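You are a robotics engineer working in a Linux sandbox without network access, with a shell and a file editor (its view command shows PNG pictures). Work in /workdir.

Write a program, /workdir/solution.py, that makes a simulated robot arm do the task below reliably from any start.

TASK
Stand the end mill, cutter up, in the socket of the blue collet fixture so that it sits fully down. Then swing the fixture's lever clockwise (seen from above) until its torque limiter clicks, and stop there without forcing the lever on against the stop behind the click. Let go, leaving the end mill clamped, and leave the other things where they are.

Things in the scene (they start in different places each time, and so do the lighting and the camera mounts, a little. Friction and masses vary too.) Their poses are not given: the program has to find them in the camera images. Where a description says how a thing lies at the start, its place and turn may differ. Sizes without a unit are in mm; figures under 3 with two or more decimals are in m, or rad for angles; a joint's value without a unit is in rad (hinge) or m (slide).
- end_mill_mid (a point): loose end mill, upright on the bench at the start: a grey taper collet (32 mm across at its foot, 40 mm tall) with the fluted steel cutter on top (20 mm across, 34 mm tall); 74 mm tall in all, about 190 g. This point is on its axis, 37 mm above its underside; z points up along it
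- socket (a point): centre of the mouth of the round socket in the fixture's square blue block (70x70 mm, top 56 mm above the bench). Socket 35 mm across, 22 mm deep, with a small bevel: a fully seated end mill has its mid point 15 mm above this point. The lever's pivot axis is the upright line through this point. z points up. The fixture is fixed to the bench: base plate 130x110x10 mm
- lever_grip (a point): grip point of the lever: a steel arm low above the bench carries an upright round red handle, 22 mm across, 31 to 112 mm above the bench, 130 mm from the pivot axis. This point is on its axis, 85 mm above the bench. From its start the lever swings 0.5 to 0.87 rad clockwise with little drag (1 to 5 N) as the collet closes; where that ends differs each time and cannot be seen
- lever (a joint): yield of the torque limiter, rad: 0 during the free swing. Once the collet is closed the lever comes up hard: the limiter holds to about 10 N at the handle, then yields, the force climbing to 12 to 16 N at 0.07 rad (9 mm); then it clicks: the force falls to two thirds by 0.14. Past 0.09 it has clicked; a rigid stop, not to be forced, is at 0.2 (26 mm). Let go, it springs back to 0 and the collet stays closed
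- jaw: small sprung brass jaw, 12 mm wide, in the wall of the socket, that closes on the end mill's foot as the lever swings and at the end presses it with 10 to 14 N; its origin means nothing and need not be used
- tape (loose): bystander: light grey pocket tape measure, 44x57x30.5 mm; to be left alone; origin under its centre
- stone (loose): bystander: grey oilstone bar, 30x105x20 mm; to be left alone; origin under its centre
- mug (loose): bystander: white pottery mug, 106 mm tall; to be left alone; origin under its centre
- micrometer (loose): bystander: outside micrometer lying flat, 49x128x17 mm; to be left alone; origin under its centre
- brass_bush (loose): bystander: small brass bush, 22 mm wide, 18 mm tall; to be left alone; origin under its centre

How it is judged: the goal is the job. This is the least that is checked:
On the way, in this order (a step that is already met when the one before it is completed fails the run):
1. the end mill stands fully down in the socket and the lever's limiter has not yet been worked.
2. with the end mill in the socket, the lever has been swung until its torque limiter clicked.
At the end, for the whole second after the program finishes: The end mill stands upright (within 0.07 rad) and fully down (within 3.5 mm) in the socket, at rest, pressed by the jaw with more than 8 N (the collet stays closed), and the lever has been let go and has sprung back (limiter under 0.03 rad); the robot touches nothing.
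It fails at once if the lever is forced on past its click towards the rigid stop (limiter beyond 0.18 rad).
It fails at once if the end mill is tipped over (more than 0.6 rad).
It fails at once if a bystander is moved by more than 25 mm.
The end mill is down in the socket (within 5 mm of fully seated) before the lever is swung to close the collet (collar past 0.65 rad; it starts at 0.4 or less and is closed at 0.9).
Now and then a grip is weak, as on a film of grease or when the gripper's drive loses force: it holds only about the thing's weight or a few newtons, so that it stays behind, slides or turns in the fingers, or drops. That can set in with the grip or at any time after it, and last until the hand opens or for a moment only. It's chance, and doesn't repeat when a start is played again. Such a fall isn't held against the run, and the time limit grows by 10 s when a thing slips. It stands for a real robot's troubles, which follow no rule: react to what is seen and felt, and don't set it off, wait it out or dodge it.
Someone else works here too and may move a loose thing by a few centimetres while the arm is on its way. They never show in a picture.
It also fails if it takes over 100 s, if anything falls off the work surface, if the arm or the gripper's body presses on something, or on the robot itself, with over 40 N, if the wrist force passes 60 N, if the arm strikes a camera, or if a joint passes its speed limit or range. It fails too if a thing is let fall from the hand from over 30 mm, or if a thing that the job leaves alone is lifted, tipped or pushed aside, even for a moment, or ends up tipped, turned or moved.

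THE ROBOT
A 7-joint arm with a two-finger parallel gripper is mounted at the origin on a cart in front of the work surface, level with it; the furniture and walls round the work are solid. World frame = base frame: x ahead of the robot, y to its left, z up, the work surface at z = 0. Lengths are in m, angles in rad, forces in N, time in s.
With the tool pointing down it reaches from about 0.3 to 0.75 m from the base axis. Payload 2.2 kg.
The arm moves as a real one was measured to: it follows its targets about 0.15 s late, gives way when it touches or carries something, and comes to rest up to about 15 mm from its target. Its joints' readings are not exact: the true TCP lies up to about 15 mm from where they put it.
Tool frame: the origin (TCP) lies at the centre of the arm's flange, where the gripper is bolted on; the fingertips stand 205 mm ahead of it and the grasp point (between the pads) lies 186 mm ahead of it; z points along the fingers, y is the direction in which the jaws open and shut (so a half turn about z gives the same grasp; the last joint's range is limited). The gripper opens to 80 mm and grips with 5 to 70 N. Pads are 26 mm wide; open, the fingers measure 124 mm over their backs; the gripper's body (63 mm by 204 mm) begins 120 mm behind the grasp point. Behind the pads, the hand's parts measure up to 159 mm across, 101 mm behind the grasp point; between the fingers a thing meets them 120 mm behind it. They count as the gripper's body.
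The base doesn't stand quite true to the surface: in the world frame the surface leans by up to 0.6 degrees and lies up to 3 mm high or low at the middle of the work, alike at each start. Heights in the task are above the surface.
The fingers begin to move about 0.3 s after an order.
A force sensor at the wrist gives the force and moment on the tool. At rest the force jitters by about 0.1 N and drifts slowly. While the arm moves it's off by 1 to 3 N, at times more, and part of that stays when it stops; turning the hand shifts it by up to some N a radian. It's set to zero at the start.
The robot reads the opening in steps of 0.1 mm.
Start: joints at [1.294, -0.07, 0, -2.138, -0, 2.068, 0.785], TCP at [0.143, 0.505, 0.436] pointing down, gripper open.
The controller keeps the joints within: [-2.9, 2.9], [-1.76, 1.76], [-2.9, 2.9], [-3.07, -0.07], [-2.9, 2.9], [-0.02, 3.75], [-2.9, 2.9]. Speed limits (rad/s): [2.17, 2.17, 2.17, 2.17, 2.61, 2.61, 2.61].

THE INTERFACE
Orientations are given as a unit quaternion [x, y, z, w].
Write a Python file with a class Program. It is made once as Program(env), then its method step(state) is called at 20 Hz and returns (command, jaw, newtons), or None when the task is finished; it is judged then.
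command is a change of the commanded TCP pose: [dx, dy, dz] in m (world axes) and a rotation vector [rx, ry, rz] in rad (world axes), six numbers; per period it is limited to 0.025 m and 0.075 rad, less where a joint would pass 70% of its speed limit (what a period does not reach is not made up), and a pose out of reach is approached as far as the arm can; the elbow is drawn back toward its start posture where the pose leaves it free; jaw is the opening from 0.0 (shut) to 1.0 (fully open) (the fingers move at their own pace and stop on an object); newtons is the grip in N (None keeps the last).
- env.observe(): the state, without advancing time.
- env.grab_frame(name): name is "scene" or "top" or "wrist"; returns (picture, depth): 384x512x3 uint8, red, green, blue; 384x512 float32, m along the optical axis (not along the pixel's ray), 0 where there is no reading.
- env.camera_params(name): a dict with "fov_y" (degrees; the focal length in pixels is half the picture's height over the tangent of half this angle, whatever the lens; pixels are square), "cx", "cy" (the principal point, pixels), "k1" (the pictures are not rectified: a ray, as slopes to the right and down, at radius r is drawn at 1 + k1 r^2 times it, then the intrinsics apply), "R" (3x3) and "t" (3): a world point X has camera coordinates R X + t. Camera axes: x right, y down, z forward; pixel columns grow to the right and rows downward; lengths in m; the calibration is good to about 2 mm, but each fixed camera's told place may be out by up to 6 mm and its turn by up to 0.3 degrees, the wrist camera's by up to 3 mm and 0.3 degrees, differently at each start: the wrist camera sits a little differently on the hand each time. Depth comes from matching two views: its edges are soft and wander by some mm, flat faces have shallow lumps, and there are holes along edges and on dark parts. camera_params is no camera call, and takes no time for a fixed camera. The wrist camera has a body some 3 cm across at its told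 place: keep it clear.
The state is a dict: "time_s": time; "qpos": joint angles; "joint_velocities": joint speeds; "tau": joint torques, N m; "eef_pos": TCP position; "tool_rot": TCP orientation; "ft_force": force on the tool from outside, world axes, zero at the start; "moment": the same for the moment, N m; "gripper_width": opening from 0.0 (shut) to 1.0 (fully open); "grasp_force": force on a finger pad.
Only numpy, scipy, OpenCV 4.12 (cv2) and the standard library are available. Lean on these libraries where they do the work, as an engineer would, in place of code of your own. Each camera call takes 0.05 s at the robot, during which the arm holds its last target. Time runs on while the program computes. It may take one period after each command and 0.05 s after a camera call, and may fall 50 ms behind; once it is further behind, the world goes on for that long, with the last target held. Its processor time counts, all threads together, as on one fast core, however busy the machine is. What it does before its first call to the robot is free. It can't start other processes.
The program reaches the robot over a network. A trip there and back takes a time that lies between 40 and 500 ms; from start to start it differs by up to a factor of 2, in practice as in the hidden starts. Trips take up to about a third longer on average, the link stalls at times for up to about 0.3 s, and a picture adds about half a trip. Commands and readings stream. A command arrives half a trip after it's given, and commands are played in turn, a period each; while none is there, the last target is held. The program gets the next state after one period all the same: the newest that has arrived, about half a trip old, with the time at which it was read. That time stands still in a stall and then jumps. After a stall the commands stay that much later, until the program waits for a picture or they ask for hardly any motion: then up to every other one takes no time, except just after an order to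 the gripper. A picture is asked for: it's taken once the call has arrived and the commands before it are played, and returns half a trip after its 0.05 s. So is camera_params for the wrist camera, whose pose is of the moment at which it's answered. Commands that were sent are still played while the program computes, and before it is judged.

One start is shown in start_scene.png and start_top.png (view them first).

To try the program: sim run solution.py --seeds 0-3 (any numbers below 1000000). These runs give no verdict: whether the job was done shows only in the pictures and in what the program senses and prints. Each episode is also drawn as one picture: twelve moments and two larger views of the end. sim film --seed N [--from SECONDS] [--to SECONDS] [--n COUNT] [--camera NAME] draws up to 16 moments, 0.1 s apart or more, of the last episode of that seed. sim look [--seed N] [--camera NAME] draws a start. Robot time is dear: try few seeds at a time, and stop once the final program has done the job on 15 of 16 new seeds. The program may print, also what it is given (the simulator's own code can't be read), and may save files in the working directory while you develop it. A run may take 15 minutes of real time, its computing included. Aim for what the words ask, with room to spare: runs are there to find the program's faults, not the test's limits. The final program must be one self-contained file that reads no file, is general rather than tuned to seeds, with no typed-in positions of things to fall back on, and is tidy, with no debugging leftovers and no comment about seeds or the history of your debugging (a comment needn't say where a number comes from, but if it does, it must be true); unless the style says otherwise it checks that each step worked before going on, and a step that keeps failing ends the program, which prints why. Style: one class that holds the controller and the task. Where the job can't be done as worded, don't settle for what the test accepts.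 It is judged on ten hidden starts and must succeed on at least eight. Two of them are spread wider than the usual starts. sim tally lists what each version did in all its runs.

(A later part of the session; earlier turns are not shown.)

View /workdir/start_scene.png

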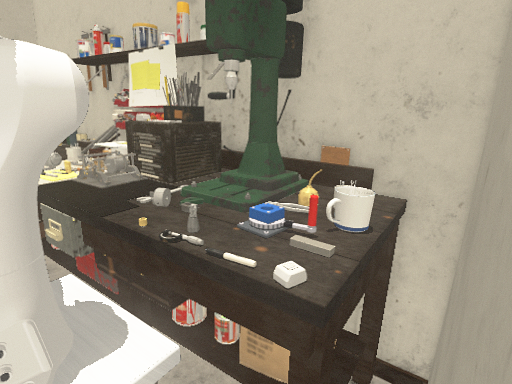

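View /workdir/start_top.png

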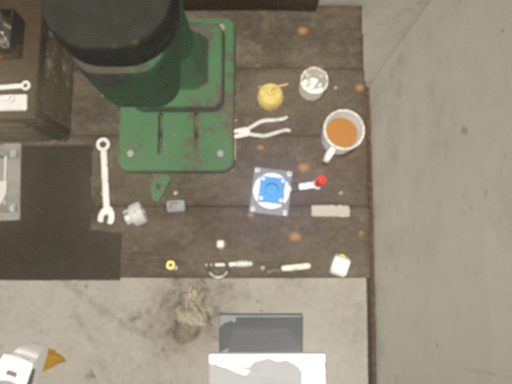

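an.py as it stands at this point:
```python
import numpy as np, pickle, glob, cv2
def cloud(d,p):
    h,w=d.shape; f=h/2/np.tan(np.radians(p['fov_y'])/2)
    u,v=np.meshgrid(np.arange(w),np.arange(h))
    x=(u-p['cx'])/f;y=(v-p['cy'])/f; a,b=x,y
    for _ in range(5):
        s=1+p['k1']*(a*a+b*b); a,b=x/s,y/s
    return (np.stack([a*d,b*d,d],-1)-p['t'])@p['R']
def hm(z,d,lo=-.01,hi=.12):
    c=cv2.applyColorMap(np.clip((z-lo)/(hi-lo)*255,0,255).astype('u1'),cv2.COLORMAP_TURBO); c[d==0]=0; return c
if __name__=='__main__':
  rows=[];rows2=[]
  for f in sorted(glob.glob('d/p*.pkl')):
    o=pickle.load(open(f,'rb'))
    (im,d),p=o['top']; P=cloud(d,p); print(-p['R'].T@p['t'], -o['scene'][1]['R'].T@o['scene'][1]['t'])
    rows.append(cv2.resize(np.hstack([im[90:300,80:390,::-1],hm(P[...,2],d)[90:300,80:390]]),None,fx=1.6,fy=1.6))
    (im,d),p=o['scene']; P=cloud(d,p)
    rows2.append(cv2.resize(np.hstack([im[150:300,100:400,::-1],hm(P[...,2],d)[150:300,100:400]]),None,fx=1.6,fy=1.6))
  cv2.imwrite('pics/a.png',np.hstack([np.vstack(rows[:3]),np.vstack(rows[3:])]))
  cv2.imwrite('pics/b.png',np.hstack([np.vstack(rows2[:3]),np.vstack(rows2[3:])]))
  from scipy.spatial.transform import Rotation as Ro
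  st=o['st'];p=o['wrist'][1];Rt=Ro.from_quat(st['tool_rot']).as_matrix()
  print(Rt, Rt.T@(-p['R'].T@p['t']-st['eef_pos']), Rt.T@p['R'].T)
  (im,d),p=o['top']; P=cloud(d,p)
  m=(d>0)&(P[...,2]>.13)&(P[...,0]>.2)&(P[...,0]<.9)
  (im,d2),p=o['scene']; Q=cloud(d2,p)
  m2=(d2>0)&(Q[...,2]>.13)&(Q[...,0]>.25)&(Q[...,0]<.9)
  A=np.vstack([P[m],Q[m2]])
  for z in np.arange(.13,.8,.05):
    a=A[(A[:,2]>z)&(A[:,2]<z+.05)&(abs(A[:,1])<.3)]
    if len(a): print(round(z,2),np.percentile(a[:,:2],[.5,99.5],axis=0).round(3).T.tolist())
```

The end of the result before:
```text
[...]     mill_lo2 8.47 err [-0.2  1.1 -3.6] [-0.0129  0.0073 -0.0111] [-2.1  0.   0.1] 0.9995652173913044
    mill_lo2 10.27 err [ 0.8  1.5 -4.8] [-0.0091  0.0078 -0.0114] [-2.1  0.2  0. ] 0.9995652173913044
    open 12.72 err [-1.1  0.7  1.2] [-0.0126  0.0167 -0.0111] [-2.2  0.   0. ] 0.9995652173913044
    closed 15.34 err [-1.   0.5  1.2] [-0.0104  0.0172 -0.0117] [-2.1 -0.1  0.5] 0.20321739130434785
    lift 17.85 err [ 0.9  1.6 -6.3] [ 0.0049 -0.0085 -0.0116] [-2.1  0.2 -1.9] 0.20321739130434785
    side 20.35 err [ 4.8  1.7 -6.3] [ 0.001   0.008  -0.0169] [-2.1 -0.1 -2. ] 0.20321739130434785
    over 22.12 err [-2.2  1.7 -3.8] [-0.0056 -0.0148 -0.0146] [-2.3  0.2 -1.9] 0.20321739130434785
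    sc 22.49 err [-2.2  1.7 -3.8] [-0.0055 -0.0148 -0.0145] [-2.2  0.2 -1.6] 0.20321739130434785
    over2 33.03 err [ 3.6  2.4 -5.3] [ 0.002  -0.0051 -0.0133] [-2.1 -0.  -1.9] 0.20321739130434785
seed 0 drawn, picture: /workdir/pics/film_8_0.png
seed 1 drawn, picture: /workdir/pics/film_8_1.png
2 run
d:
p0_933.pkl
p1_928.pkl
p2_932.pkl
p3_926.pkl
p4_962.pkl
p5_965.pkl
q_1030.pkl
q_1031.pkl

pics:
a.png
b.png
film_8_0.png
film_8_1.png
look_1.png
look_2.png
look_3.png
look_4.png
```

```bash
cd /workdir; cat > an2.py <<'E'
from an import *
import sys
log,pics=pickle.load(open(sys.argv[1],'rb'))
sel=[p for p in pics if p[0] in('mill_hi','mill_lo','open','closed','side','over')]
t=[np.vstack([f[0][...,::-1],hm(cloud(f[1],p)[...,2],f[1],-.01,.16)]) for n,f,p,st in sel]
cv2.imwrite('pics/a.png',np.vstack([np.hstack(t[:3]),np.hstack(t[3:])]))
import matplotlib; matplotlib.use('Agg'); import matplotlib.pyplot as pl
from scipy.spatial.transform import Rotation as Ro
T=np.array([l['time_s'] for l in log]);P=np.array([l['eef_pos'] for l in log]);C=np.array([l['cmd'] for l in log]);R=Ro.from_quat([l['tool_rot'] for l in log]);CR=Ro.from_quat([l['cq'] for l in log])
G=P+R.apply([0,0,.205]);CG=C+CR.apply([0,0,.205])
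f,a=pl.subplots(5,figsize=(16,14));m=T>5
for i in range(3): a[i].plot(T[m],P[m,i]-(.205 if i==2 else 0),T[m],CG[m,i],T[m],G[m,i]);a[i].grid()
a[3].plot(T[m],np.array([l['ft_force'] for l in log])[m]);a[4].plot(T[m],np.array([[l['gripper_width']*80,l['grasp_force']] for l in log])[m]);pl.tight_layout();pl.savefig('pics/b.png')
E
python3 an2.py d/q_1030.pkl
```

View /workdir/pics/a.png

View /workdir/pics/b.png

```text
Traceback (most recent call last):
  File "/workdir/an2.py", line 7, in <module>
    import matplotlib; matplotlib.use('Agg'); import matplotlib.pyplot as pl
    ^^^^^^^^^^^^^^^^^
ModuleNotFoundError: No module named 'matplotlib'
```

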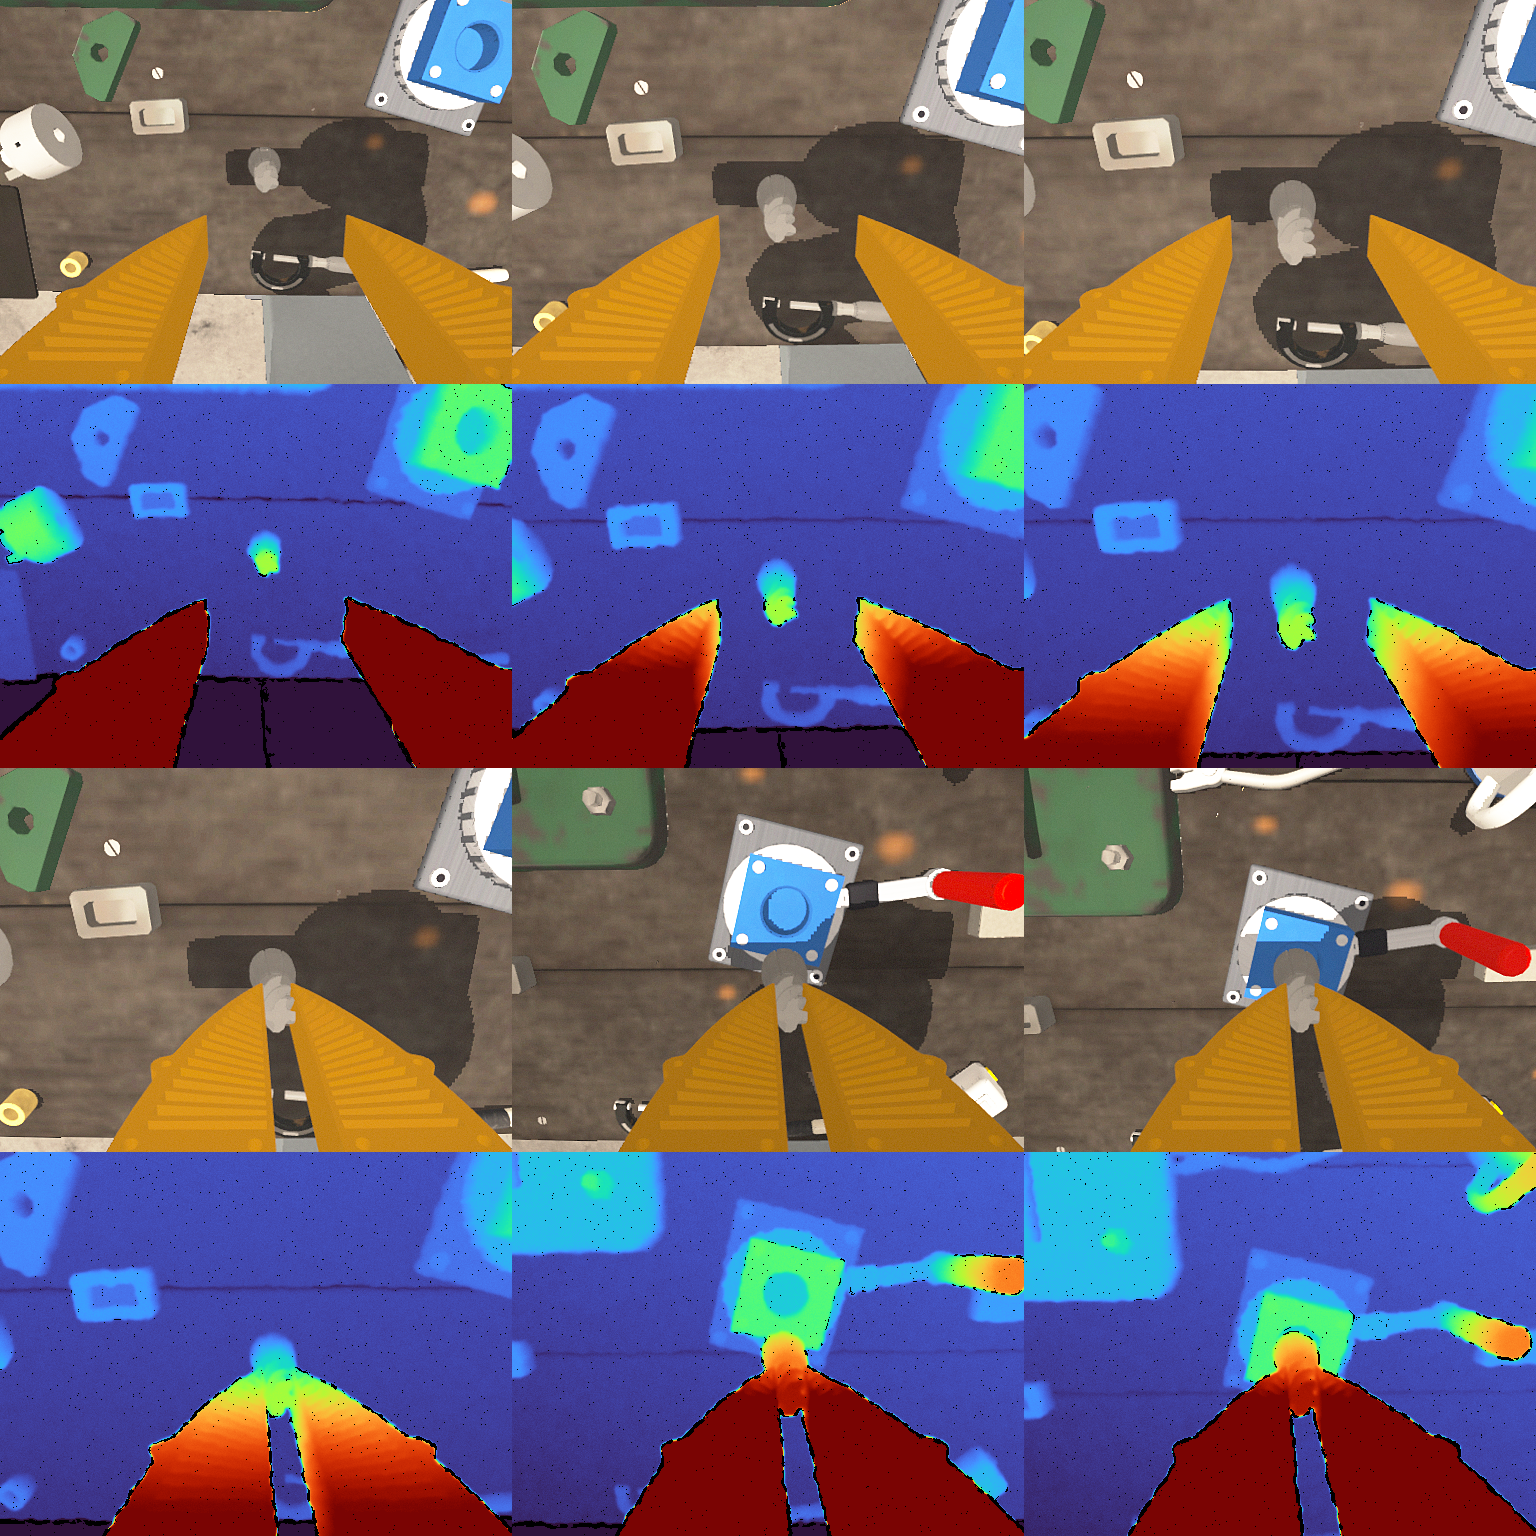

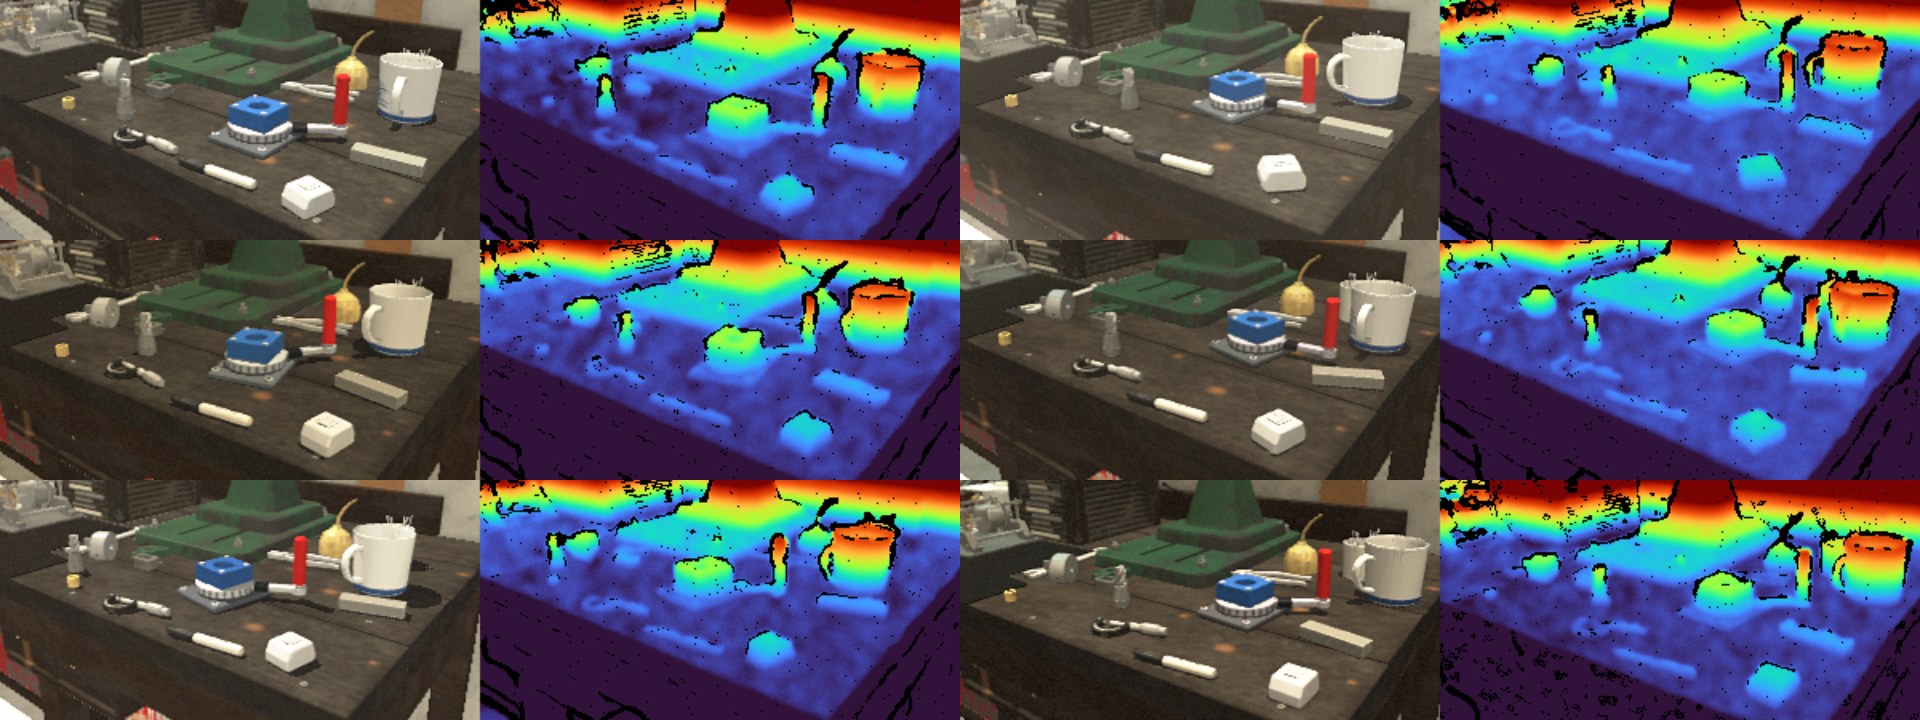

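```bash
cd /workdir; cat >> an.py <<'E'
def plot(panels,fn,W=1500,H=230):
    out=[];cols=[(200,0,0),(0,140,0),(0,0,220),(0,140,200),(160,0,160),(0,0,0),(150,150,0)]
    for name,x,ys in panels:
        ys=np.array(ys,float).reshape(len(x),-1);x=np.array(x);im=np.full((H,W,3),255,'u1')
        lo,hi=ys.min(),ys.max()+1e-9
        X=lambda v:50+(v-x.min())/(np.ptp(x)+1e-9)*(W-60);Y=lambda v:H-18-(v-lo)/(hi-lo)*(H-28)
        def ticks(a,b,n):
            s=10**np.floor(np.log10((b-a)/n)); s*=[k for k in(1,2,5,10) if (b-a)/(s*k)<=n*1.3][0]
            return np.arange(np.ceil(a/s)*s,b,s)
        for v in ticks(lo,hi,7): cv2.line(im,(50,int(Y(v))),(W,int(Y(v))),(220,)*3);cv2.putText(im,'%.4g'%v,(2,int(Y(v))+4),0,.4,(0,0,0))
        for v in ticks(x.min(),x.max(),20): cv2.line(im,(int(X(v)),0),(int(X(v)),H-18),(220,)*3);cv2.putText(im,'%.4g'%v,(int(X(v))-8,H-4),0,.4,(0,0,0))
        for i in range(ys.shape[1]): cv2.polylines(im,[np.c_[X(x),Y(ys[:,i])].astype('i4')],False,cols[i],1,cv2.LINE_AA)
        cv2.putText(im,name,(60,14),0,.5,(0,0,0));out.append(im)
    cv2.imwrite(fn,np.vstack(out))
E
cat > an3.py <<'E'
from an import *
import sys
from scipy.spatial.transform import Rotation as Ro
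log,pics=pickle.load(open(sys.argv[1],'rb'))
T=np.array([l['time_s'] for l in log]);P=np.array([l['eef_pos'] for l in log]);C=np.array([l['cmd'] for l in log]);R=Ro.from_quat([l['tool_rot'] for l in log]);CR=Ro.from_quat([l['cq'] for l in log])
G=P+R.apply([0,0,.205]);CG=C+CR.apply([0,0,.205]);m=T>20.5;m2=T>5
Q=np.array([l['qpos'] for l in log])
plot([('xyz'[i]+' cmd, tcp, tip',T[m],1e3*np.c_[CG[:,i],P[:,i]-.205*(i==2),G[:,i]][m]) for i in range(3)]+[('q',T[m],(Q-Q[-1])[m]*1e3),('F',T[m2],np.array([l['ft_force'] for l in log])[m2]),('grip',T[m2],np.array([[l['gripper_width']*80,l['grasp_force']] for l in log])[m2])],'pics/b.png')
for n,f,p,st in pics:
    if n in('top','sc'):continue
    X=cloud(f[1],p); hsv=cv2.cvtColor(f[0],cv2.COLOR_RGB2HSV)
    m=(f[1]>0)&(abs(X[...,2])<.012);A=X[m]
    for k in range(5):
        c=np.linalg.lstsq(np.c_[A[:,:2]-[.52,.1],np.ones(len(A))],A[:,2],rcond=None)[0]; r=A[:,2]-np.c_[A[:,:2]-[.52,.1],np.ones(len(A))]@c; A=A[abs(r)<2.5*r.std()]
    Rt=Ro.from_quat(st['tool_rot'])
    print(n,c.round(4),r.std().round(4), Rt.inv().apply(-p['R'].T@p['t']-st['eef_pos']).round(5), (Rt.as_matrix().T@p['R'].T)[:,2].round(4))
    if n=='mill_lo2':
        mm=(f[1]>0)&(X[...,2]>.066)&(X[...,2]<.08)&(hsv[...,1]<90)&(np.hypot(*(X[...,:2]-st['eef_pos'][:2]).transpose(2,0,1))<.025); ctr=X[mm].mean(0); print(ctr)
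        a=X[(f[1]>0)&(np.linalg.norm(X[...,:2]-ctr[:2],axis=-1)<.022)]
        rr=np.linalg.norm(a[:,:2]-ctr[:2],axis=1)
        print([(int(z*1e3),round(1e3*np.median(rr[(abs(a[:,2]-z)<.002)]),1)) for z in np.arange(.004,.076,.004)])
    if n=='open':
        o=(f[1]>0)&(hsv[...,1]>170)&(abs(hsv[...,0]-20.)<8); a=Rt.inv().apply(X[o]-st['eef_pos'])
        for z in np.arange(.13,.21,.01):
            b=a[abs(a[:,2]-z)<.002]
            if len(b): print(round(z,3),[np.percentile(b[s*b[:,1]>0][:,:2],[3,50,97],axis=0).T.round(4).tolist() for s in(1,-1)])
E
python3 an3.py d/q_1030.pkl; python3 an3.py d/q_1031.pkl
```

View /workdir/pics/b.png

```text
mill_hi [ 0.0243 -0.0018  0.0016] 0.0008 [ 0.07502 -0.01146  0.02003] [-2.534e-01 -4.000e-04  9.674e-01]
mill_lo [ 0.0235 -0.0005  0.0014] 0.0007 [ 0.07502 -0.01142  0.02004] [-2.534e-01 -4.000e-04  9.674e-01]
mill_lo2 [ 0.0237 -0.0011  0.0015] 0.0007 [ 0.07502 -0.01146  0.02004] [-2.534e-01 -4.000e-04  9.674e-01]
[0.52040087 0.15589384 0.07326503]
[(4, np.float64(18.5)), (8, np.float64(16.8)), (12, np.float64(16.4)), (16, np.float64(15.8)), (20, np.float64(15.0)), (24, np.float64(14.4)), (28, np.float64(13.7)), (32, np.float64(13.2)), (36, np.float64(12.5)), (40, np.float64(11.0)), (44, np.float64(9.3)), (48, np.float64(8.2)), (52, np.float64(7.9)), (56, np.float64(8.0)), (60, np.float64(8.2)), (64, np.float64(7.8)), (68, np.float64(7.6)), (72, np.float64(7.1))]
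mill_lo2 [ 0.0238 -0.0015  0.0015] 0.0007 [ 0.07503 -0.01146  0.02002] [-2.533e-01 -5.000e-04  9.674e-01]
[0.52062559 0.15570603 0.07318298]
[(4, np.float64(18.4)), (8, np.float64(16.8)), (12, np.float64(16.2)), (16, np.float64(15.8)), (20, np.float64(14.9)), (24, np.float64(14.3)), (28, np.float64(13.6)), (32, np.float64(13.0)), (36, np.float64(12.6)), (40, np.float64(11.0)), (44, np.float64(8.9)), (48, np.float64(8.6)), (52, np.float64(8.1)), (56, np.float64(7.9)), (60, np.float64(8.2)), (64, np.float64(8.0)), (68, np.float64(7.8)), (72, np.float64(7.2))]
open [ 0.0237 -0.0011  0.0017] 0.0007 [ 0.07502 -0.01146  0.02004] [-2.534e-01 -4.000e-04  9.674e-01]
0.13 [[[-0.0112, 0.0099, 0.0118], [0.0414, 0.0507, 0.0727]], [[-0.0088, 0.0102, 0.0115], [-0.0716, -0.0516, -0.0387]]]
0.14 [[[-0.013, 0.0093, 0.0117], [0.0411, 0.0464, 0.0697]], [[-0.0116, 0.0101, 0.0115], [-0.0706, -0.0469, -0.0389]]]
0.15 [[[-0.0142, 0.0085, 0.0113], [0.0409, 0.0469, 0.0696]], [[-0.0148, 0.0096, 0.0114], [-0.0677, -0.05, -0.0387]]]
0.16 [[[-0.0152, 0.0081, 0.0114], [0.0409, 0.0447, 0.0657]], [[-0.0153, 0.0092, 0.0116], [-0.0656, -0.0474, -0.0388]]]
0.17 [[[-0.0131, 0.0067, 0.0112], [0.0405, 0.0421, 0.0624]], [[-0.0178, 0.0086, 0.0112], [-0.0637, -0.0435, -0.0387]]]
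0.18 [[[-0.014, 0.0075, 0.0109], [0.0406, 0.0458, 0.0624]], [[-0.0229, 0.0092, 0.0115], [-0.057, -0.0469, -0.0386]]]
0.19 [[[-0.0128, 0.0075, 0.0111], [0.0404, 0.0422, 0.0605]], [[-0.0154, 0.0084, 0.011], [-0.0567, -0.0421, -0.0384]]]
0.2 [[[-0.0196, 0.0009, 0.0111], [0.0403, 0.0419, 0.0718]], [[-0.0108, 0.0087, 0.0111], [-0.0483, -0.0404, -0.0388]]]
closed [ 0.0239 -0.0014  0.0016] 0.0006 [ 0.07502 -0.01147  0.02003] [-2.533e-01 -4.000e-04  9.674e-01]
lift [ 0.0246 -0.0024  0.0016] 0.0007 [ 0.075   -0.01147  0.02008] [-2.534e-01 -4.000e-04  9.674e-01]
side [ 0.0232 -0.0091  0.0002] 0.0007 [ 0.07502 -0.01144  0.02004] [-2.534e-01 -4.000e-04  9.674e-01]
over [ 0.0235 -0.0097 -0.0005] 0.0007 [ 0.07503 -0.01147  0.02002] [-2.533e-01 -4.000e-04  9.674e-01]
over2 [ 0.0235 -0.0112 -0.0008] 0.0007 [ 0.07501 -0.01147  0.02004] [-2.534e-01 -4.000e-04  9.674e-01]
mill_hi [ 0.0243 -0.0031  0.0026] 0.0008 [ 0.07501 -0.01146  0.02005] [-2.534e-01 -4.000e-04  9.674e-01]
mill_lo [ 0.0231 -0.0019  0.002 ] 0.0007 [ 0.07501 -0.01146  0.02005] [-2.534e-01 -4.000e-04  9.674e-01]
mill_lo2 [ 0.0235 -0.0023  0.0021] 0.0007 [ 0.07501 -0.01146  0.02007] [-2.534e-01 -4.000e-04  9.674e-01]
[0.49554408 0.18427083 0.07319895]
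[(4, np.float64(18.3)), (8, np.float64(16.0)), (12, np.float64(15.7)), (16, np.float64(15.0)), (20, np.float64(14.7)), (24, np.float64(14.1)), (28, np.float64(13.6)), (32, np.float64(12.9)), (36, np.float64(12.1)), (40, np.float64(10.8)), (44, np.float64(9.2)), (48, np.float64(8.7)), (52, np.float64(8.3)), (56, np.float64(8.1)), (60, np.float64(7.9)), (64, np.float64(7.8)), (68, np.float64(7.5)), (72, np.float64(6.9))]
mill_lo2 [ 0.0236 -0.0027  0.0022] 0.0007 [ 0.07504 -0.01144  0.02002] [-2.533e-01 -4.000e-04  9.674e-01]
[0.4954538  0.18429574 0.07295847]
[(4, np.float64(18.3)), (8, np.float64(16.3)), (12, np.float64(15.7)), (16, np.float64(15.4)), (20, np.float64(14.8)), (24, np.float64(14.2)), (28, np.float64(13.6)), (32, np.float64(12.9)), (36, np.float64(12.1)), (40, np.float64(10.6)), (44, np.float64(9.2)), (48, np.float64(8.7)), (52, np.float64(8.4)), (56, np.float64(8.1)), (60, np.float64(8.2)), (64, np.float64(7.7)), (68, np.float64(7.6)), (72, np.float64(6.7))]
open [ 0.0234 -0.0021  0.0021] 0.0007 [ 0.07502 -0.01147  0.02002] [-2.533e-01 -4.000e-04  9.674e-01]
0.13 [[[-0.0119, 0.0102, 0.0119], [0.038, 0.0459, 0.0691]], [[-0.0093, 0.0105, 0.012], [-0.0747, -0.0546, -0.0418]]]
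0.14 [[[-0.0106, 0.0098, 0.0124], [0.0381, 0.0453, 0.0683]], [[-0.0123, 0.0103, 0.012], [-0.0725, -0.053, -0.0414]]]
0.15 [[[-0.0117, 0.0093, 0.0121], [0.0377, 0.0438, 0.0669]], [[-0.0113, 0.0101, 0.0118], [-0.0749, -0.0513, -0.0412]]]
0.16 [[[-0.0132, 0.0084, 0.0115], [0.0377, 0.0418, 0.0707]], [[-0.0129, 0.0098, 0.0119], [-0.0692, -0.0518, -0.0413]]]
0.17 [[[-0.0145, 0.0077, 0.0116], [0.0376, 0.04, 0.0668]], [[-0.0125, 0.0093, 0.0117], [-0.0647, -0.048, -0.0414]]]
0.18 [[[-0.0122, 0.0078, 0.0121], [0.0375, 0.0406, 0.062]], [[-0.0223, 0.0087, 0.0117], [-0.0606, -0.0475, -0.0412]]]
0.19 [[[-0.011, 0.0077, 0.0117], [0.0374, 0.0383, 0.0587]], [[-0.0188, 0.009, 0.0113], [-0.0537, -0.0442, -0.0412]]]
0.2 [[[-0.0141, 0.0051, 0.0112], [0.0378, 0.0387, 0.0802]], [[-0.0207, 0.0045, 0.0114], [-0.0589, -0.043, -0.0417]]]
closed [ 0.0234 -0.0024  0.0022] 0.0007 [ 0.07501 -0.01146  0.02005] [-2.534e-01 -5.000e-04  9.674e-01]
lift [ 0.0242 -0.0034  0.0024] 0.0007 [ 0.07501 -0.01146  0.02005] [-2.534e-01 -4.000e-04  9.674e-01]
side [ 0.0222 -0.0125  0.0012] 0.0007 [ 0.07502 -0.01148  0.02002] [-2.533e-01 -4.000e-04  9.674e-01]
over [ 0.0223 -0.0121  0.0007] 0.0007 [ 0.07501 -0.01145  0.02006] [-2.534e-01 -4.000e-04  9.674e-01]
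over2 [ 0.0224 -0.0131  0.0006] 0.0007 [ 0.07502 -0.01144  0.02004] [-2.534e-01 -4.000e-04  9.674e-01]
```

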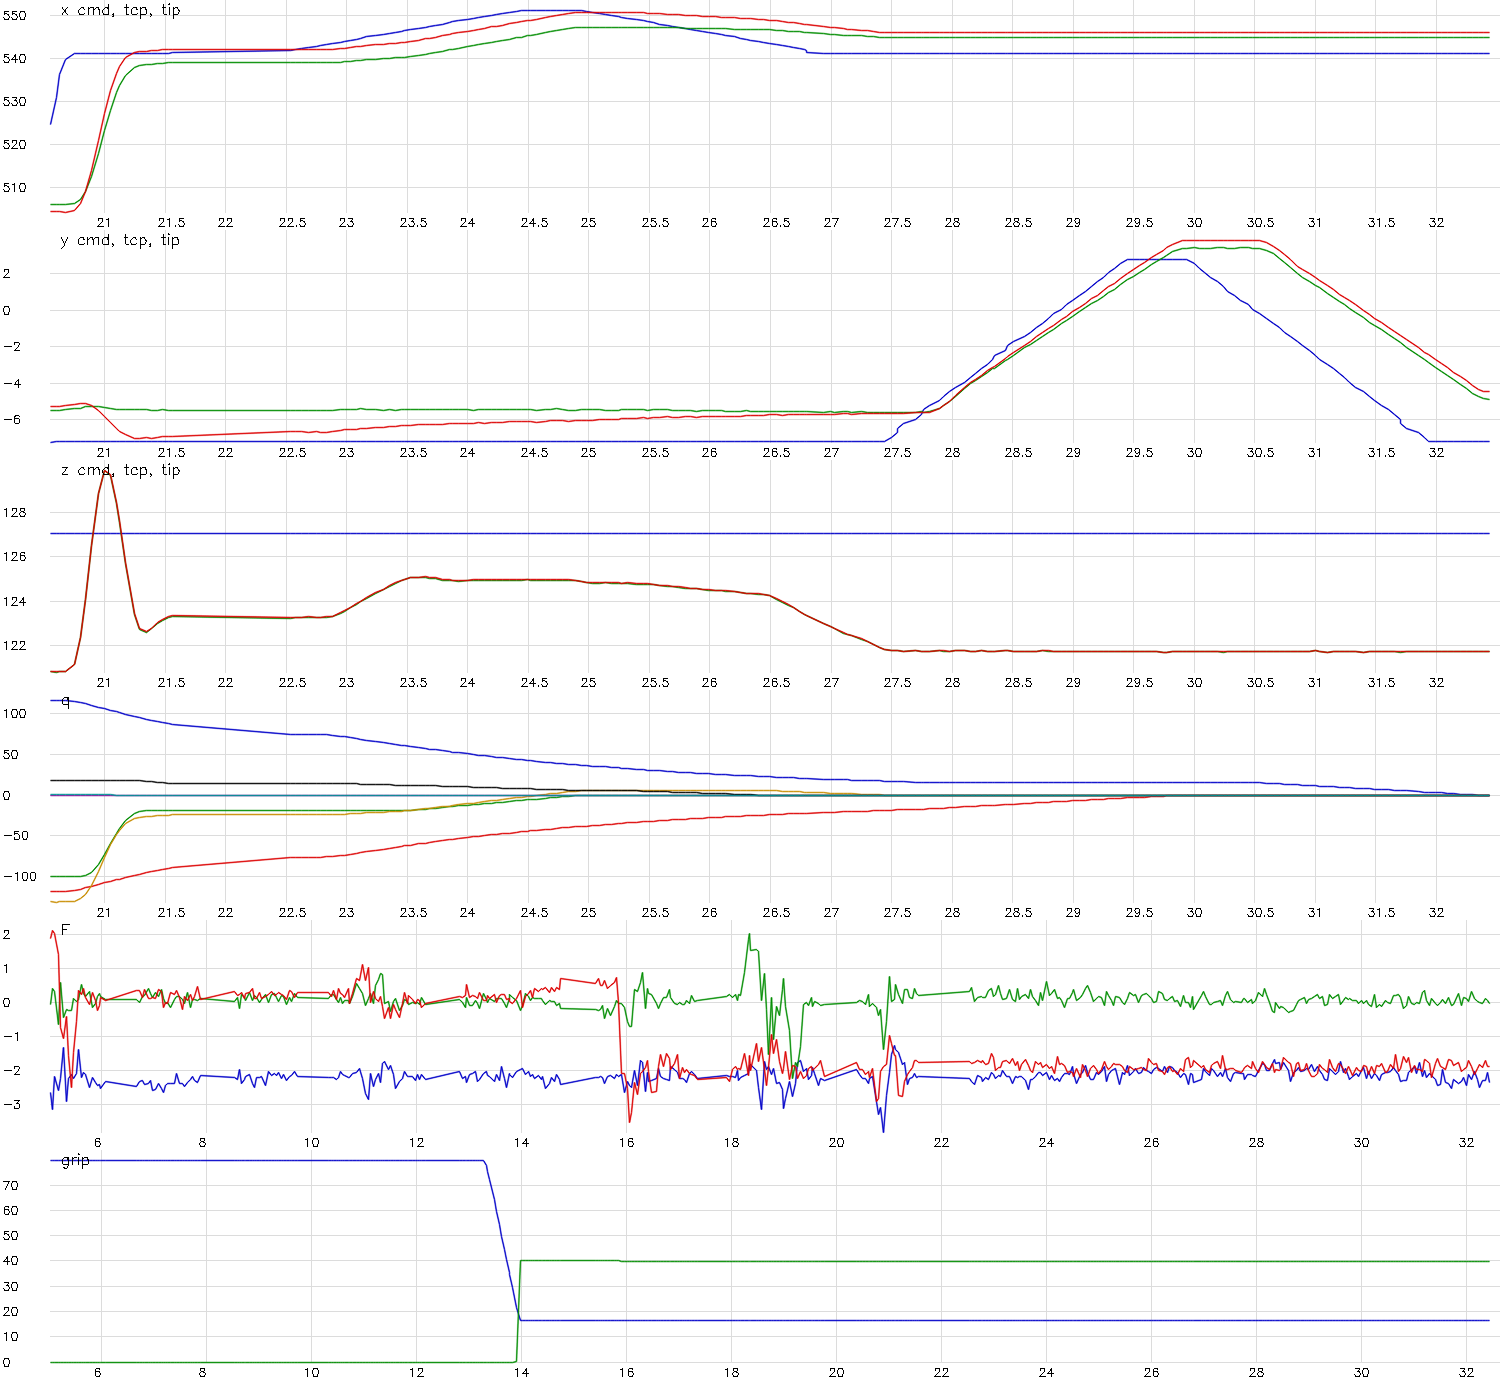

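```bash
cd /workdir; cat >> an.py <<'E'
from scipy.spatial.transform import Rotation as Ro
DH=[(0,.333,0),(0,0,-1),(0,.316,1),(.0825,0,1),(-.0825,.384,-1),(0,0,1),(.088,.107,1)]
def fk(q):
    R=np.eye(3);p=np.zeros(3);Z=[];O=[]
    for (a,d,al),t in zip(DH,q):
        p=p+R[:,0]*a; R=R@Ro.from_euler('XZ',[al*np.pi/2,t]).as_matrix(); p=p+R[:,2]*d; Z.append(R[:,2]);O.append(p)
    Z=np.array(Z);return p,R,np.vstack([np.cross(Z,p-np.array(O)).T,Z.T])
E
cat > an4.py <<'E'
from an import *
import sys
log,pics=pickle.load(open(sys.argv[1],'rb'))
print(fk(log[100]['qpos'])[:2],log[100]['eef_pos'],Ro.from_quat(log[100]['tool_rot']).as_matrix())
T=np.array([l['time_s'] for l in log]);E=[];V=[]
for i,l in enumerate(log):
    c=log[max(i-7,0)]
    e=np.r_[c['cmd']-l['eef_pos'],(Ro.from_quat(c['cq'])*Ro.from_quat(l['tool_rot']).inv()).as_rotvec()]
    J=fk(l['qpos'])[2]; E.append(np.insert(np.linalg.solve(np.delete(J,2,1),e),2,0));V.append(l['joint_velocities'])
E=np.array(E)*1e3;V=np.array(V)*1e3
plot([('j%d err, vel'%(j+1),T,np.c_[np.clip(E[:,j],-25,25),np.clip(V[:,j],-20,20)/2]) for j in (0,1,3,4,5,6)],'pics/b.png')
E
python3 an4.py d/q_1031.pkl
```

View /workdir/pics/b.png

```text
(array([0.49605422, 0.18471649, 0.29233044]), array([[ 0.70166093, -0.7124897 , -0.00551018],
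       [-0.71239462, -0.70138555, -0.0234991 ],
       [ 0.0128781 ,  0.02041382, -0.99970867]])) [0.49605422 0.18471649 0.29233044] [[ 0.99995237 -0.00805525 -0.00551018]
 [-0.00818263 -0.99969037 -0.0234991 ]
 [-0.00531919  0.02354307 -0.99970867]]
```

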